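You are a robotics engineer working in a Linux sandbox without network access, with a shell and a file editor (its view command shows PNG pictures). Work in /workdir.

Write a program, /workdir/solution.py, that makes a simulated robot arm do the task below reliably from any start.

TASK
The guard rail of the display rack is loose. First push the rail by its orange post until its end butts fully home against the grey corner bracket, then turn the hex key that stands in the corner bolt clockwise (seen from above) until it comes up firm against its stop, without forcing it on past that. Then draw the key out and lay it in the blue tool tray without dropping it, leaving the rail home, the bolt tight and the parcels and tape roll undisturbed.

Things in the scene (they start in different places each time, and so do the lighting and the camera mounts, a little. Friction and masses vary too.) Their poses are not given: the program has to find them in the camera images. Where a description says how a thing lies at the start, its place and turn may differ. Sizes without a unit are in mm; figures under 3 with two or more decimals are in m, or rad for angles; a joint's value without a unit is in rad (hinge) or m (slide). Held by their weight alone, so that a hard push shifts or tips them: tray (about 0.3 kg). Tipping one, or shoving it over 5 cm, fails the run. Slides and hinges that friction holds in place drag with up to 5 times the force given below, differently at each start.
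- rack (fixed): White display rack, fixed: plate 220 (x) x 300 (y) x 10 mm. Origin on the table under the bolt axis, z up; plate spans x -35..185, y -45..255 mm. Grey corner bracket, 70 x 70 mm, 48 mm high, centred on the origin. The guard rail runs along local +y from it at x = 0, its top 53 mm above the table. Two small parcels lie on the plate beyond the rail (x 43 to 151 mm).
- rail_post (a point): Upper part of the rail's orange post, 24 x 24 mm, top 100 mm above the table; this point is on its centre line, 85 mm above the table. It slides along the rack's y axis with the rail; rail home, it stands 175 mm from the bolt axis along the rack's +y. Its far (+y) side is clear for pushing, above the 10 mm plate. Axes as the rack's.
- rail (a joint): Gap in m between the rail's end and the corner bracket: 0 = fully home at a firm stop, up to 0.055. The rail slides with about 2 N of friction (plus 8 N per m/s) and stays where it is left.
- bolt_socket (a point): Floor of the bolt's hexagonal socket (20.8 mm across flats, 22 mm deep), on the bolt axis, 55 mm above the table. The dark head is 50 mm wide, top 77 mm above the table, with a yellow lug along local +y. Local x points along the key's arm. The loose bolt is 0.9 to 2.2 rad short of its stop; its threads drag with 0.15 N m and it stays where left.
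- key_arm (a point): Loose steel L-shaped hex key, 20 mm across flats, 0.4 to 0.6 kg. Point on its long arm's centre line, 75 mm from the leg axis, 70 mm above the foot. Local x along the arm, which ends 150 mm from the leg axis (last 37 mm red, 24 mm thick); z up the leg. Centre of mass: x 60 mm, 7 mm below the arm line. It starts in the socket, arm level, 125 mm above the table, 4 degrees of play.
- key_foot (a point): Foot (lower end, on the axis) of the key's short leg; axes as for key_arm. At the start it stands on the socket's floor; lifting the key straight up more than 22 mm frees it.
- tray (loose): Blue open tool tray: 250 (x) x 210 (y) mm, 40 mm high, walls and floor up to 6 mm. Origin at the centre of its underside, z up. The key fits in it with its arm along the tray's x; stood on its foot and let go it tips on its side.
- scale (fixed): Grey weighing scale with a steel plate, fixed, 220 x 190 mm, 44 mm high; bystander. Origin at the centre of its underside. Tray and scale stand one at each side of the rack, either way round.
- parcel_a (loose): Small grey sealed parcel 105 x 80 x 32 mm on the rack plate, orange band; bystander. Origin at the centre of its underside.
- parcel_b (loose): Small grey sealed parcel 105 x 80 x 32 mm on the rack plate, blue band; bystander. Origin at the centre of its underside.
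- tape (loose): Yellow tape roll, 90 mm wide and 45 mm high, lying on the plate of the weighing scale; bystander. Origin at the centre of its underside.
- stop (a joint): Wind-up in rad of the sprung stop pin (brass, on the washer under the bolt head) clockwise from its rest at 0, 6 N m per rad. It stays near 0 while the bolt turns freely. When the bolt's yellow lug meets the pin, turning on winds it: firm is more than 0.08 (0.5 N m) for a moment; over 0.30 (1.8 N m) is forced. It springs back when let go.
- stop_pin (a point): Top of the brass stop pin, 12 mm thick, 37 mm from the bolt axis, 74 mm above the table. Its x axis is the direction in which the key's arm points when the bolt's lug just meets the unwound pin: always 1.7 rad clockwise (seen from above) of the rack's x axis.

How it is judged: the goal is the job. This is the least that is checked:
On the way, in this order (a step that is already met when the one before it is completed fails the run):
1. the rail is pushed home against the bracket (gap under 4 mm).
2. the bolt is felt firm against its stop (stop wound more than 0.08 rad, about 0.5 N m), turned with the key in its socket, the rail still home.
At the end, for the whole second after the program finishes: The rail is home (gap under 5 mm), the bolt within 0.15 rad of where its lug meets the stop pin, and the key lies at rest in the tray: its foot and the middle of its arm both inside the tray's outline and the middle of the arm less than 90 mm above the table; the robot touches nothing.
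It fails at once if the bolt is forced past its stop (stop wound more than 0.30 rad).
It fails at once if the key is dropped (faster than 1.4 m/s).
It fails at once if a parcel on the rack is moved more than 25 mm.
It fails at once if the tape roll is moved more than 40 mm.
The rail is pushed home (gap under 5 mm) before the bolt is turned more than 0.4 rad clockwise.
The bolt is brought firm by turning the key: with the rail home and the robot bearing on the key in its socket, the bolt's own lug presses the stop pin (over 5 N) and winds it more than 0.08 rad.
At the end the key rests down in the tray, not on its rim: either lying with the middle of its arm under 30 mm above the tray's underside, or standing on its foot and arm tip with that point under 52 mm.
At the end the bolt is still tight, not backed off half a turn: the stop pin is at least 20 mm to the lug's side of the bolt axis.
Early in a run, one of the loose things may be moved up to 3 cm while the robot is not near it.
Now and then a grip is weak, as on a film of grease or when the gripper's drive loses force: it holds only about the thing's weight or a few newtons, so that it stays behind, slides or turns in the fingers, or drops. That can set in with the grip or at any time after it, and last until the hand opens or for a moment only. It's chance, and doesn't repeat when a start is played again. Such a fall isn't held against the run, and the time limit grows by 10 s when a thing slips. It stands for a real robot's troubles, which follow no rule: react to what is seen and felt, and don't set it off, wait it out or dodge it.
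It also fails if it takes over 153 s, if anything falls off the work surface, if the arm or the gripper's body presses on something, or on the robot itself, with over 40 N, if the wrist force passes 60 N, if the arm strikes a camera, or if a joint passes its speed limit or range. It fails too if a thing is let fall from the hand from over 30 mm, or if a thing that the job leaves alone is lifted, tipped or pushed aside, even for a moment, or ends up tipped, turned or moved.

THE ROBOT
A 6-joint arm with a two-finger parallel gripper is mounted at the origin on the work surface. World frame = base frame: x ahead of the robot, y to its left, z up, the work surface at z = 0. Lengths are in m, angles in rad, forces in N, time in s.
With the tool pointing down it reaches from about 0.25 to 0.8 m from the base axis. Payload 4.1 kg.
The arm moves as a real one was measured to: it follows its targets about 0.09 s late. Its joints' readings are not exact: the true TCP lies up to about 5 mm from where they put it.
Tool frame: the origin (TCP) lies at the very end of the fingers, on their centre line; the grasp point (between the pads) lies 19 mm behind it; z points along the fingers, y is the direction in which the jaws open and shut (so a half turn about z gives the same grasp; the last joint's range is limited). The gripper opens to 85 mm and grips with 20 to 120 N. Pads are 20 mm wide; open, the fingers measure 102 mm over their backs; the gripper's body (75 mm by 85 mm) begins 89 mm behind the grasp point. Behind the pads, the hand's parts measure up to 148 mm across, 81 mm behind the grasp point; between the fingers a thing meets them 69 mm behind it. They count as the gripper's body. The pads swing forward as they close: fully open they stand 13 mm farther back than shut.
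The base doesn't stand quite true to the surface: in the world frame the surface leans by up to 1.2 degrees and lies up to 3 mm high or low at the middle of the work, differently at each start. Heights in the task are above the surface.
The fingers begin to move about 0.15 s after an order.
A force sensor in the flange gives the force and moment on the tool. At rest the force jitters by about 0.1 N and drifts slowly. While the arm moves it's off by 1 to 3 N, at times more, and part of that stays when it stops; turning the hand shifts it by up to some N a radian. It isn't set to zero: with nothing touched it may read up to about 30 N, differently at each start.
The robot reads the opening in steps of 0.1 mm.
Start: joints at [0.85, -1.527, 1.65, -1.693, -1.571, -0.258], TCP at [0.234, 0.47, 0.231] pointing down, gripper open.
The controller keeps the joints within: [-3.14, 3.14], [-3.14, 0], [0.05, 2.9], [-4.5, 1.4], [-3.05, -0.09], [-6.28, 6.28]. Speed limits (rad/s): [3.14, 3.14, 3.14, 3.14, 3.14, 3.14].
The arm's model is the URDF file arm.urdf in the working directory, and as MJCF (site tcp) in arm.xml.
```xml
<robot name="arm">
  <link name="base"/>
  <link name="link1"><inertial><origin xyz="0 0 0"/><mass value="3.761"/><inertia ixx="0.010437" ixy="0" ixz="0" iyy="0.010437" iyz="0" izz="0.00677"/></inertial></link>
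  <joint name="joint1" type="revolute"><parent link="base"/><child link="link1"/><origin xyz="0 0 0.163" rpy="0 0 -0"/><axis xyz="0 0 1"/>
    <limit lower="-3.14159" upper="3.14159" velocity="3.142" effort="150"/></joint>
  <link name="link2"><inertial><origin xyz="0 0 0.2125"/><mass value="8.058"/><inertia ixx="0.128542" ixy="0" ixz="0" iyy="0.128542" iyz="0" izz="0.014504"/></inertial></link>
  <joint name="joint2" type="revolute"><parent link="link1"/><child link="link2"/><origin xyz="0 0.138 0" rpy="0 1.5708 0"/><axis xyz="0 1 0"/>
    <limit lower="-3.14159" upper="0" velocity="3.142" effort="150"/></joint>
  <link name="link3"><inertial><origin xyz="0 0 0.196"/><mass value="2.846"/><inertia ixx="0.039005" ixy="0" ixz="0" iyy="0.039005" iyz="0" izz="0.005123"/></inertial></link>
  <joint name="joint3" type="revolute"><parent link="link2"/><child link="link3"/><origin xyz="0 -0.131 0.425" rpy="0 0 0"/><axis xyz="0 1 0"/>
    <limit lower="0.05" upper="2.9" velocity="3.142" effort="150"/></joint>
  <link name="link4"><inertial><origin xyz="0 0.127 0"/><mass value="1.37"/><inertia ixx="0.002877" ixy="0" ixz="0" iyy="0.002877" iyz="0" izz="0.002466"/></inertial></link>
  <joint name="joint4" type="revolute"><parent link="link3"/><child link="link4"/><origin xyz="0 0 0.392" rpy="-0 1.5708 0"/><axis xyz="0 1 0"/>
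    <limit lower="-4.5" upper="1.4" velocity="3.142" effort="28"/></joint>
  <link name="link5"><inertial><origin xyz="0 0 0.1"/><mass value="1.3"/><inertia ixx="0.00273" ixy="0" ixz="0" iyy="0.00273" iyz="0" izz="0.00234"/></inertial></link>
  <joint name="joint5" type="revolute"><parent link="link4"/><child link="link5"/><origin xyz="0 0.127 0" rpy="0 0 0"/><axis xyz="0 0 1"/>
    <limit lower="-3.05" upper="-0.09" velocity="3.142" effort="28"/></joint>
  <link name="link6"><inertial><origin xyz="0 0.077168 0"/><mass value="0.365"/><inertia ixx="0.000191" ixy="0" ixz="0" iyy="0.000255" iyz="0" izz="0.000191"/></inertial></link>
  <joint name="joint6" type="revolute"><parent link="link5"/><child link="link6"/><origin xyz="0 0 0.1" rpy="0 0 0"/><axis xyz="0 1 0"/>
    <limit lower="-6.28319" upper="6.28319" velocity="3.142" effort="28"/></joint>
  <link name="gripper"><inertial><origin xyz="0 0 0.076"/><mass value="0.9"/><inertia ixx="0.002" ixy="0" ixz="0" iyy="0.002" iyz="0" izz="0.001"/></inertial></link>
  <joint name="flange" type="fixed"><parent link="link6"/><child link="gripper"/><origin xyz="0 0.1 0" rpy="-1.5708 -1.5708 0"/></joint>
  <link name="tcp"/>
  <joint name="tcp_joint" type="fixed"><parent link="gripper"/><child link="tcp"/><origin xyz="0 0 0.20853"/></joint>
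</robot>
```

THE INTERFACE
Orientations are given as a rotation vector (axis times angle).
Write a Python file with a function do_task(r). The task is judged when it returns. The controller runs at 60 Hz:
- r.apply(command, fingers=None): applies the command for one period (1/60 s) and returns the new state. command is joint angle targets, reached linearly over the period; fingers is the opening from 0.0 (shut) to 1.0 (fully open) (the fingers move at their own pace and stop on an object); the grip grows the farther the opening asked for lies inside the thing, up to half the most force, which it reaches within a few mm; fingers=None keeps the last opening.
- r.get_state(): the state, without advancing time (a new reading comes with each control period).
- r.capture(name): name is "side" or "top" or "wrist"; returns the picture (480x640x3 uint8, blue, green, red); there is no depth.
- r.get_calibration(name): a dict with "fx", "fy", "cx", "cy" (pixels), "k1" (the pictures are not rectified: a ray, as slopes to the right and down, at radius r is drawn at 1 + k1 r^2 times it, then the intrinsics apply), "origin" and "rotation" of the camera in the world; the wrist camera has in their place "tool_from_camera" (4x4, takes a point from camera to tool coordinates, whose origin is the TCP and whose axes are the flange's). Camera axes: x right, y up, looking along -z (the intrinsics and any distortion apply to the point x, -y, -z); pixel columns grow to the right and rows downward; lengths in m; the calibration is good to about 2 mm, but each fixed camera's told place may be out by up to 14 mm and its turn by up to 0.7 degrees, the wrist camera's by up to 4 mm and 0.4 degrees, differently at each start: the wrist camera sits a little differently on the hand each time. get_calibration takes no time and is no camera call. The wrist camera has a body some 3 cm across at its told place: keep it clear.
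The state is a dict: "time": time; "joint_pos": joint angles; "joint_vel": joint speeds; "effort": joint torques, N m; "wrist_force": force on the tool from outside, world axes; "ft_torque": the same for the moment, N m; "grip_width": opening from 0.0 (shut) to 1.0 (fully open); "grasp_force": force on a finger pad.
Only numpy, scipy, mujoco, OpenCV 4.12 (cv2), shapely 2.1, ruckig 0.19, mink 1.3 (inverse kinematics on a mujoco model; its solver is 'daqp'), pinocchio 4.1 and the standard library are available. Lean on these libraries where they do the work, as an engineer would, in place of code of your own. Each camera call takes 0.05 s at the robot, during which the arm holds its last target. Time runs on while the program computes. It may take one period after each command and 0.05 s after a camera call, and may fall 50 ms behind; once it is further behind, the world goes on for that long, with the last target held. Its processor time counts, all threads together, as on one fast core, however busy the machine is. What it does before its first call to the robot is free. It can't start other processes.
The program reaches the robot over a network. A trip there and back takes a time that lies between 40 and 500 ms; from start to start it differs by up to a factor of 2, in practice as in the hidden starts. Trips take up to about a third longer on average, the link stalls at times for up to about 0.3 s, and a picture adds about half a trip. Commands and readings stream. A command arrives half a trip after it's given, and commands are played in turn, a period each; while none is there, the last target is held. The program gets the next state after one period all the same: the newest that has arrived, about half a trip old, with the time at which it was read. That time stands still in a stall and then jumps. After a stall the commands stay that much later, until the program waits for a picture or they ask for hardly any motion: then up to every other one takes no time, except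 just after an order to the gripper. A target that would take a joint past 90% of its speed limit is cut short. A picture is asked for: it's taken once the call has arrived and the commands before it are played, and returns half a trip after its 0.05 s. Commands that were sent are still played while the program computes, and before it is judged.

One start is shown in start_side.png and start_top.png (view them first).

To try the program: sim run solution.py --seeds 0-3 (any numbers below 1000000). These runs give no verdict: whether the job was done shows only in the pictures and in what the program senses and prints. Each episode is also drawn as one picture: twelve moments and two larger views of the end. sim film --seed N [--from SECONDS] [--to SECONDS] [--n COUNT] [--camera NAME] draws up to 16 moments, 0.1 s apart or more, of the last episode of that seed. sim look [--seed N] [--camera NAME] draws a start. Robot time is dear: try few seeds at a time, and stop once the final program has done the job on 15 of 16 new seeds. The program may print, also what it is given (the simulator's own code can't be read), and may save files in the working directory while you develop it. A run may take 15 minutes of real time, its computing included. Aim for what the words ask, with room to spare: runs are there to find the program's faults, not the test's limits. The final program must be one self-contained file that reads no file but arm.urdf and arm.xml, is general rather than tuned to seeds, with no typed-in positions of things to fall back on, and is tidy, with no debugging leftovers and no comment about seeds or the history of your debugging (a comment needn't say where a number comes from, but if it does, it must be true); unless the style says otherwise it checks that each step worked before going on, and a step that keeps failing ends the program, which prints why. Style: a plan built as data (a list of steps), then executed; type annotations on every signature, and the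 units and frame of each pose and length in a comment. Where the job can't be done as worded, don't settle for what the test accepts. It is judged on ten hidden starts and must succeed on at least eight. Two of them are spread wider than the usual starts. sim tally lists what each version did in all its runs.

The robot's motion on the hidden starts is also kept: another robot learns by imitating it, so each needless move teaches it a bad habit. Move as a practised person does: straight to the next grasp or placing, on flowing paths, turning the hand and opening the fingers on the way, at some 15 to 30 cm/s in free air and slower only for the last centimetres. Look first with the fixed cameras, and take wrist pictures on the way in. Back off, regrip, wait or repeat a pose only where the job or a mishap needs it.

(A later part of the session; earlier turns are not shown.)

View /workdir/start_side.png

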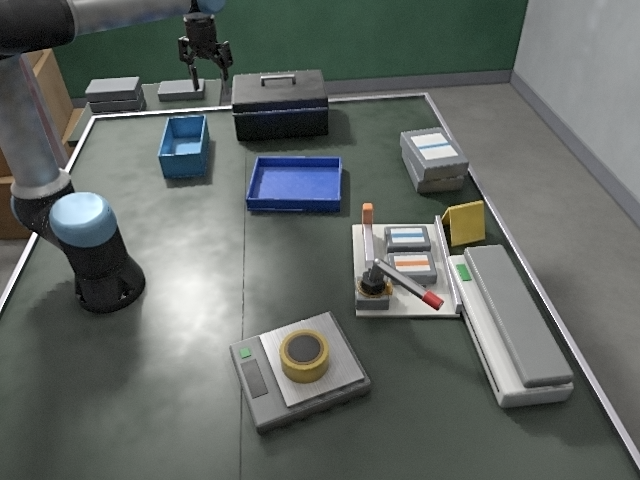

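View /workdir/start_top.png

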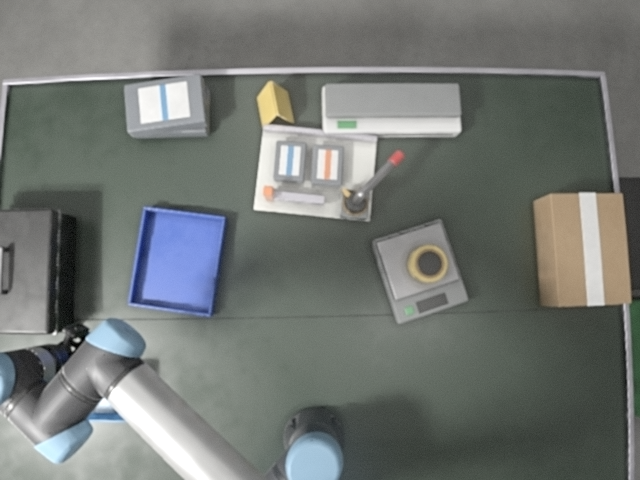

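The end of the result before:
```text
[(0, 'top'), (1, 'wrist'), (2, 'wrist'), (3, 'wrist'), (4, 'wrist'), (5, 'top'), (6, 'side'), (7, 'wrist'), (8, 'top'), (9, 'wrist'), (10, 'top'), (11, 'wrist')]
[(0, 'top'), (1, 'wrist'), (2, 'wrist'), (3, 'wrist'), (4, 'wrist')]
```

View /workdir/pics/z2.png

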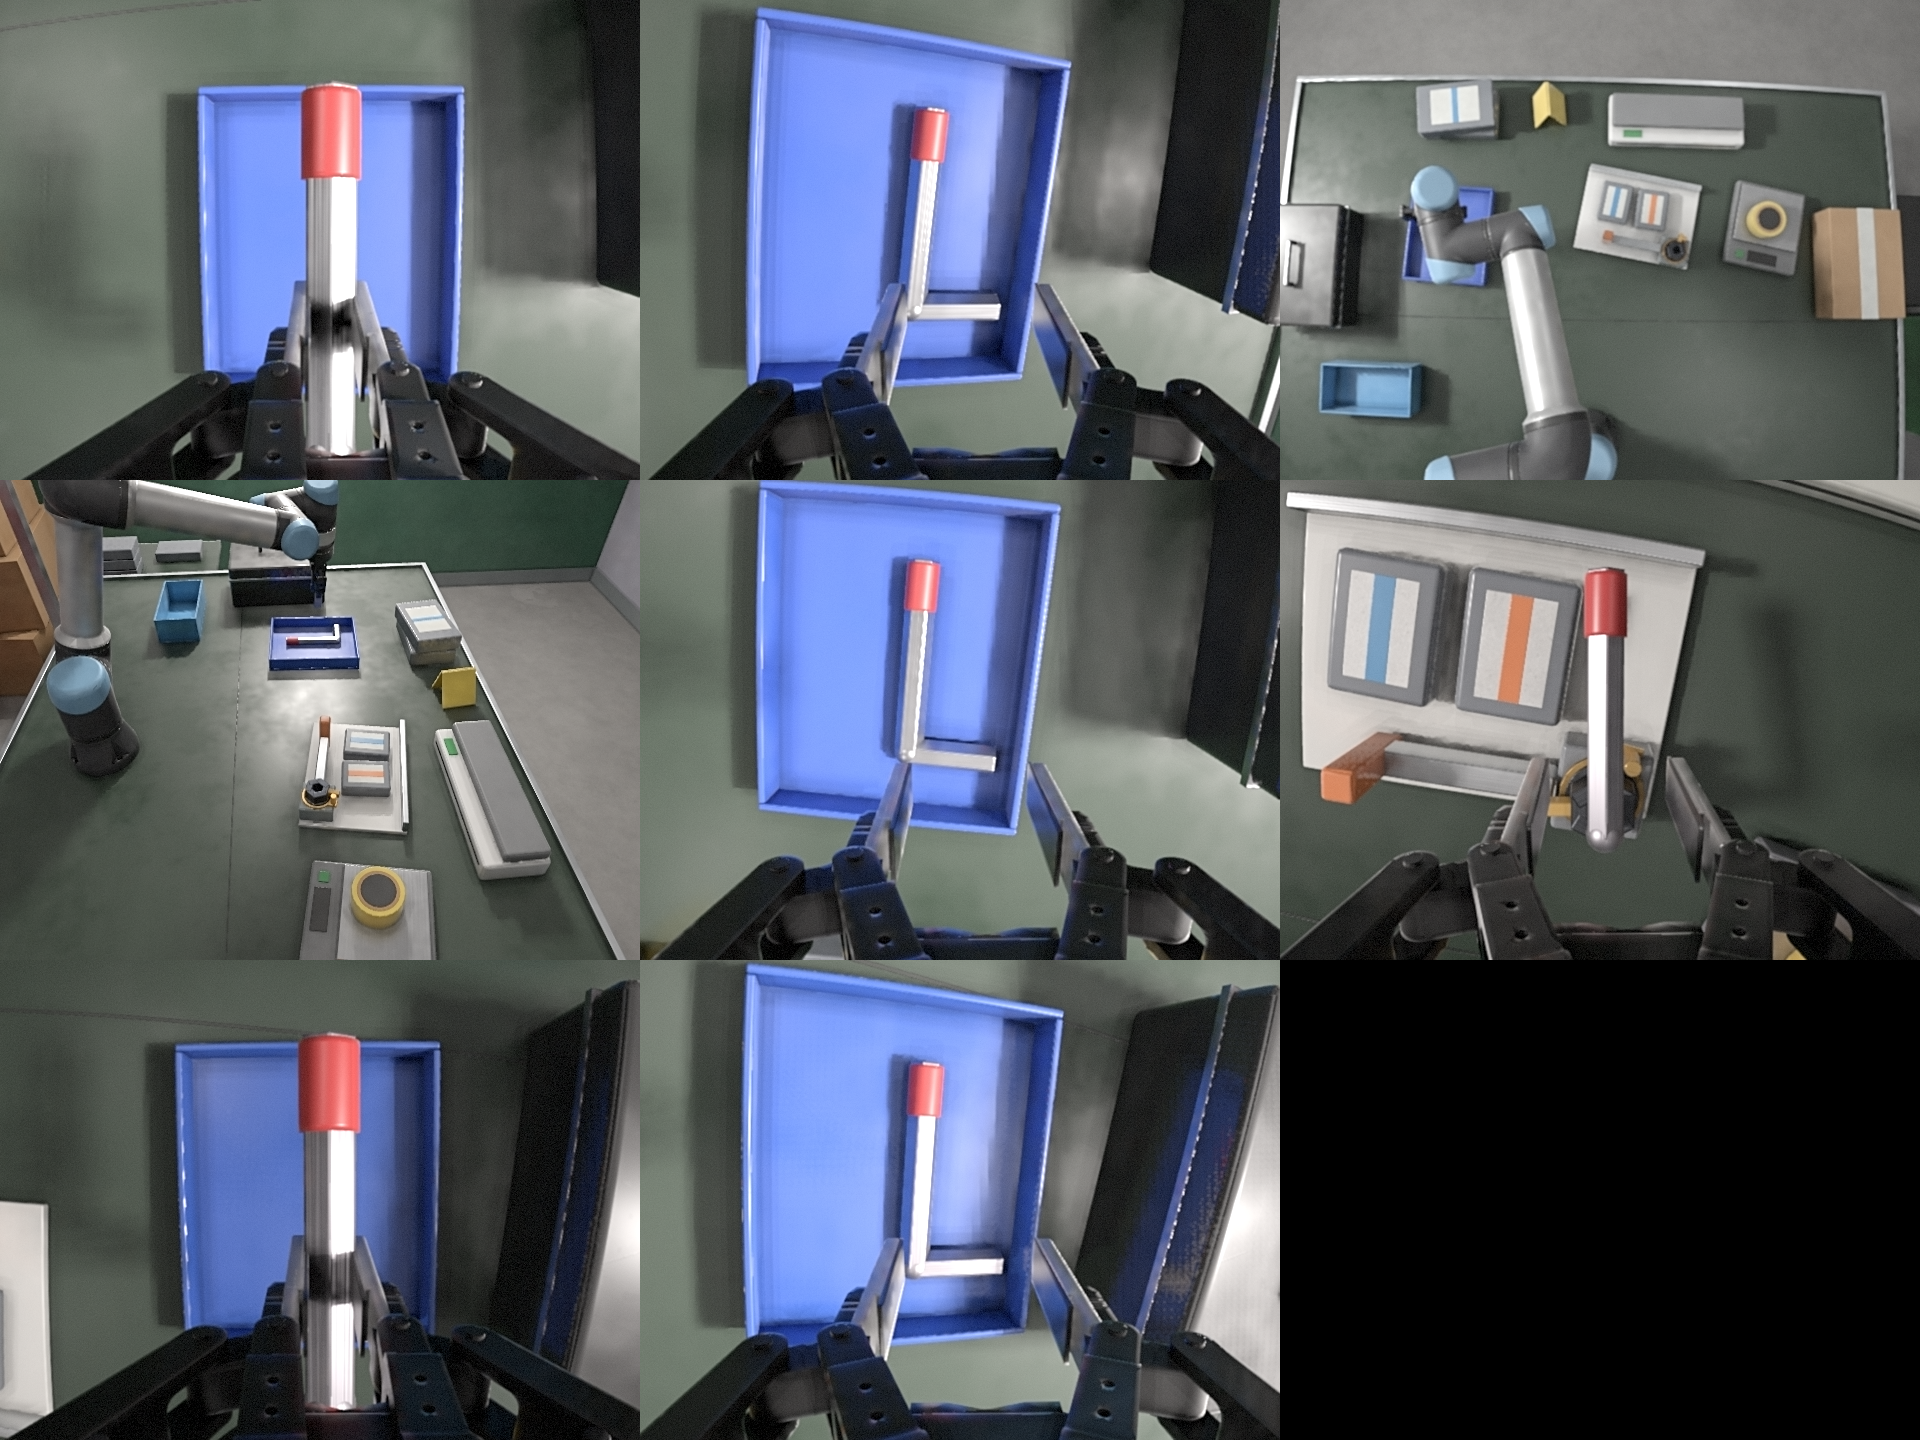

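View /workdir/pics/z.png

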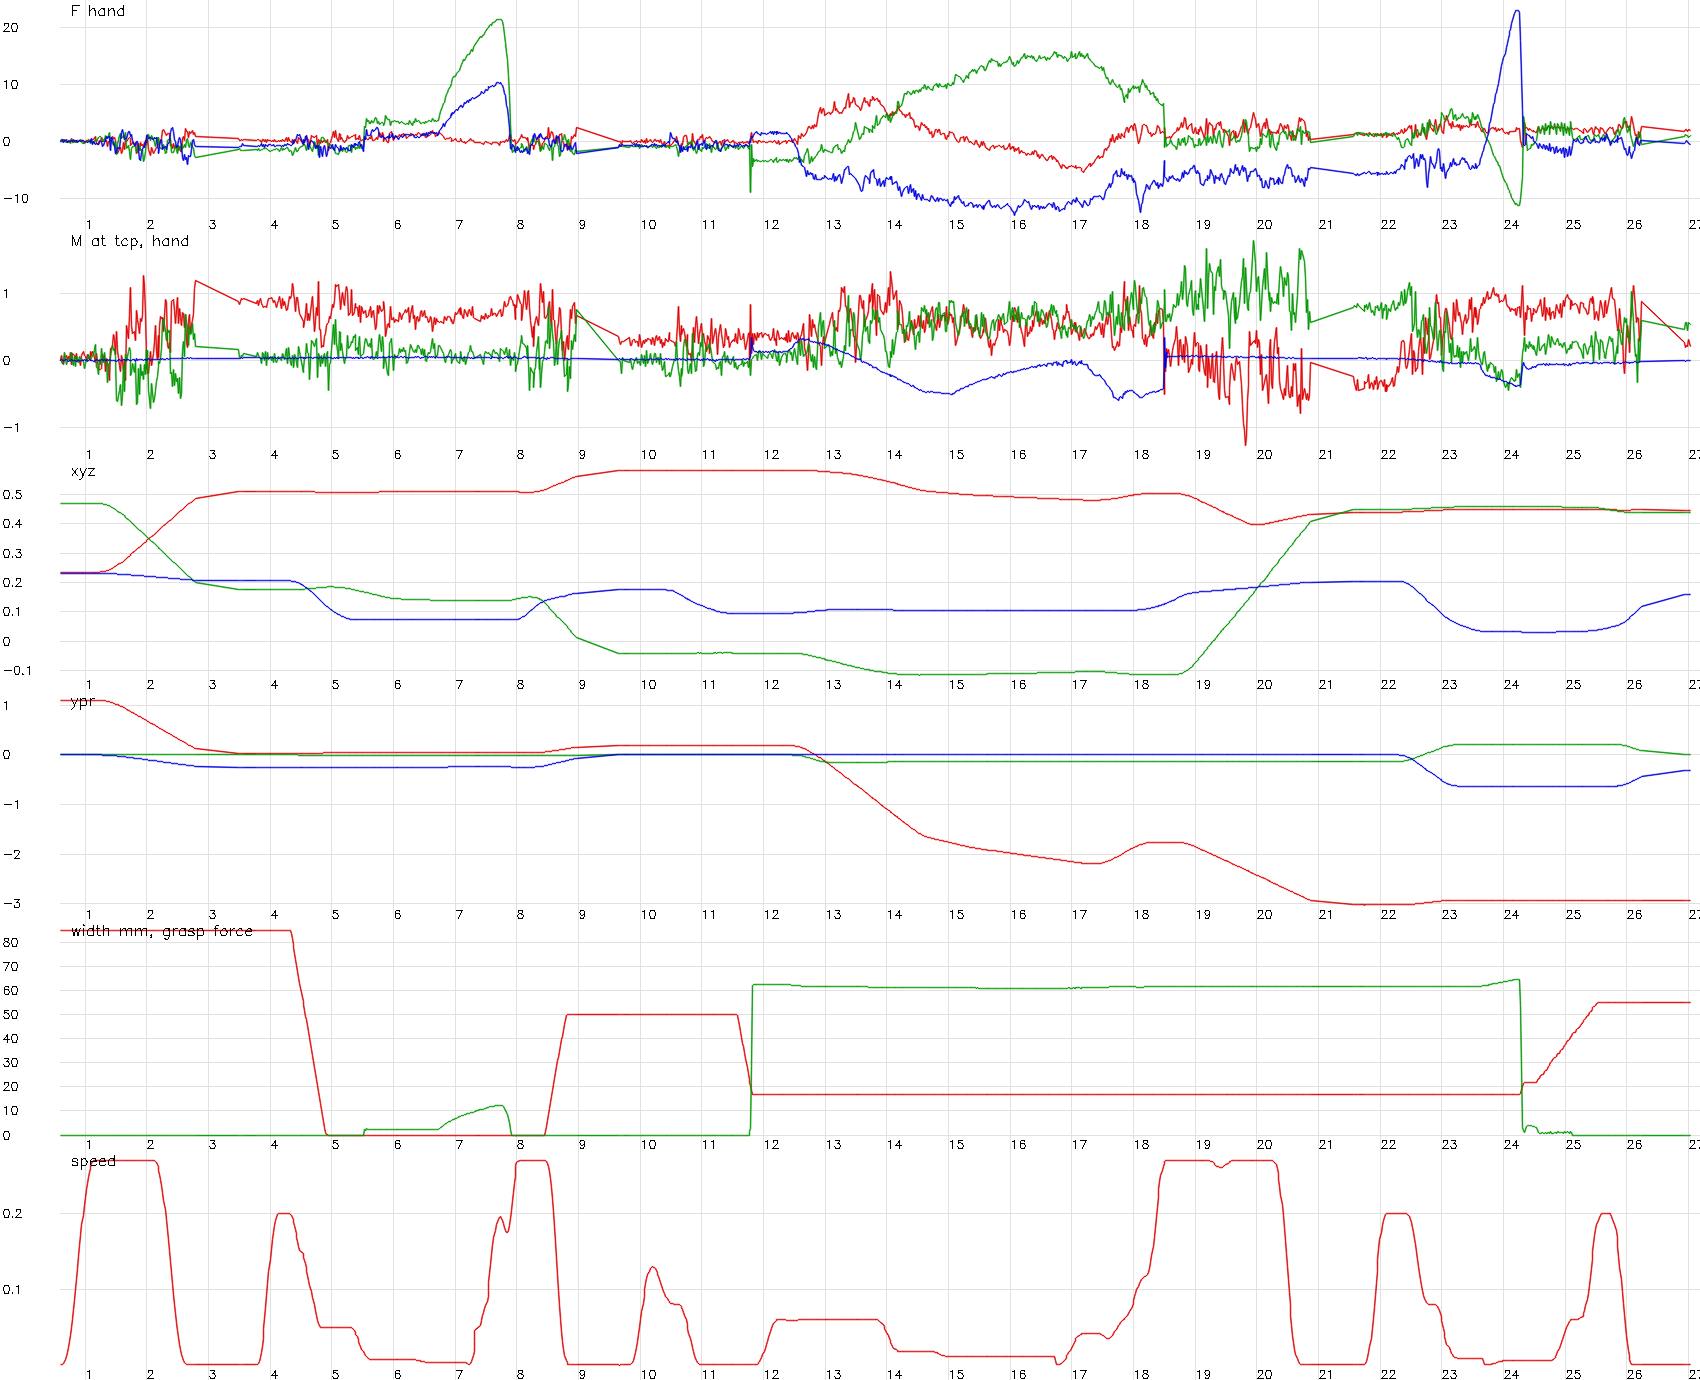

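```bash
cd /workdir; cat >> dev.py <<'E'
exec(open('p3_arm.py').read()+open('p4_job.py').read())
class Replay:
    def __init__(s,d,i): s.n,s.im,s.k,s.c=d['shots'][i];s.st=d['log'][min(s.k+3,len(d['log'])-1)]
    def get_state(s):return s.st
    def capture(s,n):return s.im
    def get_calibration(s,n):return s.c
    def apply(s,q,f):return s.st
def views(tag):
    d=pickle.load(open(f'data/r{tag}.pkl','rb'));out=[];sh=None
    for i,s in enumerate(d['shots']):
        a=Arm(Replay(d,i));a.camera_shift=sh
        v=a.wrist_view() if s[0]=='wrist' else a.fixed_view(s[0]);sh=a.camera_shift;v.im=s[1];v.arm=a;out.append(v)
    return out
E
cat > t.py <<'E'
exec(open('dev.py').read())
V={t:views(t) for t in('0568','4108','6585','7456')}
R0={t:find_rack(v[0]) for t,v in V.items()}
P=RACK_PARTS['plate'];W=RACK_PARTS['washer']
for b in(0,.0005,.001,.0015):
  RACK_PARTS['plate']=replace(P,corners=box((PLATE_X[0]+b,PLATE_X[1]),(PLATE_Y[0]+b,PLATE_Y[1]-b),(.006,.01-b/2)))
  print(b)
  for t,v in V.items():
    r,_=fit_rack(v[1],R0[t],48,place=.015,height=.005,lean=.012);r,m=fit_rack(v[1],r,3,place=.01,height=.01,lean=.01)
    r2,m2=fit_rack(v[2],replace(r,gap=0),12,place=.01,height=.01,lean=.01);r2,m2=fit_rack(v[2],r2,3,place=.01,height=.01,lean=.01)
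    w=Part(circle(1,48),lambda p:frame(*r2.pose)@frame(p[0],p[1],WASHER_Z)@np.diag([p[2],p[2],1,1]),'warm')
    w=Part(circle(.033,48),lambda p:frame(*r2.pose)@frame(p[0],p[1],WASHER_Z)@np.diag([p[2],p[2],1,1]),'warm')
    pw=fit_outlines(v[2],[w],np.array([0,0,1.]),np.array([.005,.005,.1]),3)[0]
    print(t,'z',(r.pose[2]*1e3).round(1),'d',(r.local(r2.pose[:3])*1e3).round(1),'dang',((r2.pose-r.pose)[3:]*1e3).round(0),'sag %.3f %.3f gap %.4f'%(r.key_sag,r2.key_sag,r2.gap),pw*[1e3,1e3,33])
for t,i in(('6585',4),('6585',7),('6585',9),('6585',11),('7456',4)):
    v=V[t][i];k,s=find_loose_key(v,.014);g=pose_of(k@frame(x=SLEEVE_MIDDLE))[:4]
    pt=[Part(SLEEVE,lambda p:frame(*p)@frame(x=-SLEEVE_MIDDLE),'red')]
    p,m=fit_outlines(v,pt,g,np.array([.02,.02,.02,.03]),6);print(g,s,p,m)
    cv2.imwrite(f'pics/k{i}{t}.png',np.hstack([draw(v.im,v,pt,p,5)[350:950,1200:1700],cv2.resize(cv2.cvtColor(np.clip(v.channels['red']+100,0,255).astype(np.uint8),8),None,fx=5,fy=5)[350:950,1200:1700]]))
cv2.imwrite('pics/z.png',np.vstack([cv2.imread('pics/k46585.png'),cv2.imread('pics/k47456.png')]))
E
python t.py
```

View /workdir/pics/z.png

```text
0
0568 z -2.3 d [-0.1  0.3  1.8] dang [-2.  3. 14.] sag 0.159 0.175 gap -0.0007 [ 0.8348 -0.1047 32.2708]
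4108 z -6.0 d [-0.6  1.8  1.5] dang [-2.  3.  8.] sag 0.164 0.178 gap 0.0001 [ 1.1887 -0.2688 32.0194]
6585 z -6.5 d [ 0.9  1.8 -1.7] dang [-9. -0. 10.] sag 0.163 0.174 gap 0.0000 [ 0.1812 -0.4133 32.3436]
7456 z -5.9 d [-0.1  0.6 -1.6] dang [-3.  0. 14.] sag 0.154 0.163 gap 0.0013 [-0.0276  0.0868 32.441 ]
0.0005
0568 z -1.2 d [-0.9 -1.2 -2.5] dang [-2. 10.  2.] sag 0.160 0.182 gap -0.0000 [-0.051   0.0554 32.507 ]
4108 z -5.0 d [0.4 1.3 2.2] dang [-5. -2.  9.] sag 0.165 0.171 gap -0.0013 [ 1.3923 -0.2782 31.9549]
6585 z -5.0 d [ 0.8  1.  -2.6] dang [-9. -3. 16.] sag 0.164 0.172 gap -0.0000 [ 0.6346 -0.0984 32.2519]
7456 z -4.5 d [ 0.   0.2 -0.7] dang [-5. -6. 15.] sag 0.160 0.168 gap -0.0003 [ 1.2414  0.0464 32.2271]
0.001
0568 z 0.1 d [-0.6 -2.1 -3.2] dang [-2. 10.  2.] sag 0.160 0.182 gap -0.0001 [ 0.3873  0.1114 32.4442]
4108 z -3.3 d [ 0.4 -0.2  2.7] dang [-2. -1.  8.] sag 0.166 0.168 gap 0.0000 [ 2.6072  0.1121 31.6004]
6585 z -3.6 d [ 1.2  0.5 -2.9] dang [-12.  -6.  19.] sag 0.164 0.170 gap -0.0000 [ 0.9335 -0.3557 32.1995]
7456 z -2.0 d [ 1.9 -1.4  0.1] dang [ 1.  1. 11.] sag 0.167 0.179 gap -0.0010 [-0.4114  1.1412 31.8472]
0.0015
0568 z 3.3 d [ 0.2 -3.   3.6] dang [ 3. -6.  6.] sag 0.161 0.158 gap -0.0002 [ 3.9794  0.444  31.5225]
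4108 z -2.3 d [ 0.9 -0.8  3.1] dang [-7.  2.  6.] sag 0.167 0.169 gap -0.0011 [ 3.2033 -0.005  31.5508]
6585 z -2.1 d [ 1.4 -0.2 -2.4] dang [-13.  -7.  20.] sag 0.165 0.169 gap 0.0000 [ 1.7771 -0.6458 32.0453]
7456 z -0.4 d [ 2.3 -2.2  0.8] dang [ 3. -3.  9.] sag 0.167 0.178 gap -0.0024 [ 0.4536  1.3502 31.5699]
[ 0.4507  0.3949  0.014  -3.1416] -1 [ 0.45    0.3944  0.0112 -3.1586] [0.8333333333333334]
[ 0.4509  0.3917  0.014  -3.1416] -1 [ 0.4504  0.3911  0.0042 -3.1617] [0.9459459459459459]
[ 0.4514  0.39    0.014  -3.1416] 1 [ 0.4506  0.3898  0.0046 -3.1589] [0.9705882352941176]
[ 0.4495  0.3899  0.014  -3.1416] -1 [ 0.4482  0.3904  0.0032 -3.1569] [0.9411764705882353]
[ 0.3751  0.445   0.014  -3.0616] -1 [ 0.3744  0.4453  0.0092 -3.0424] [0.8947368421052632]
```

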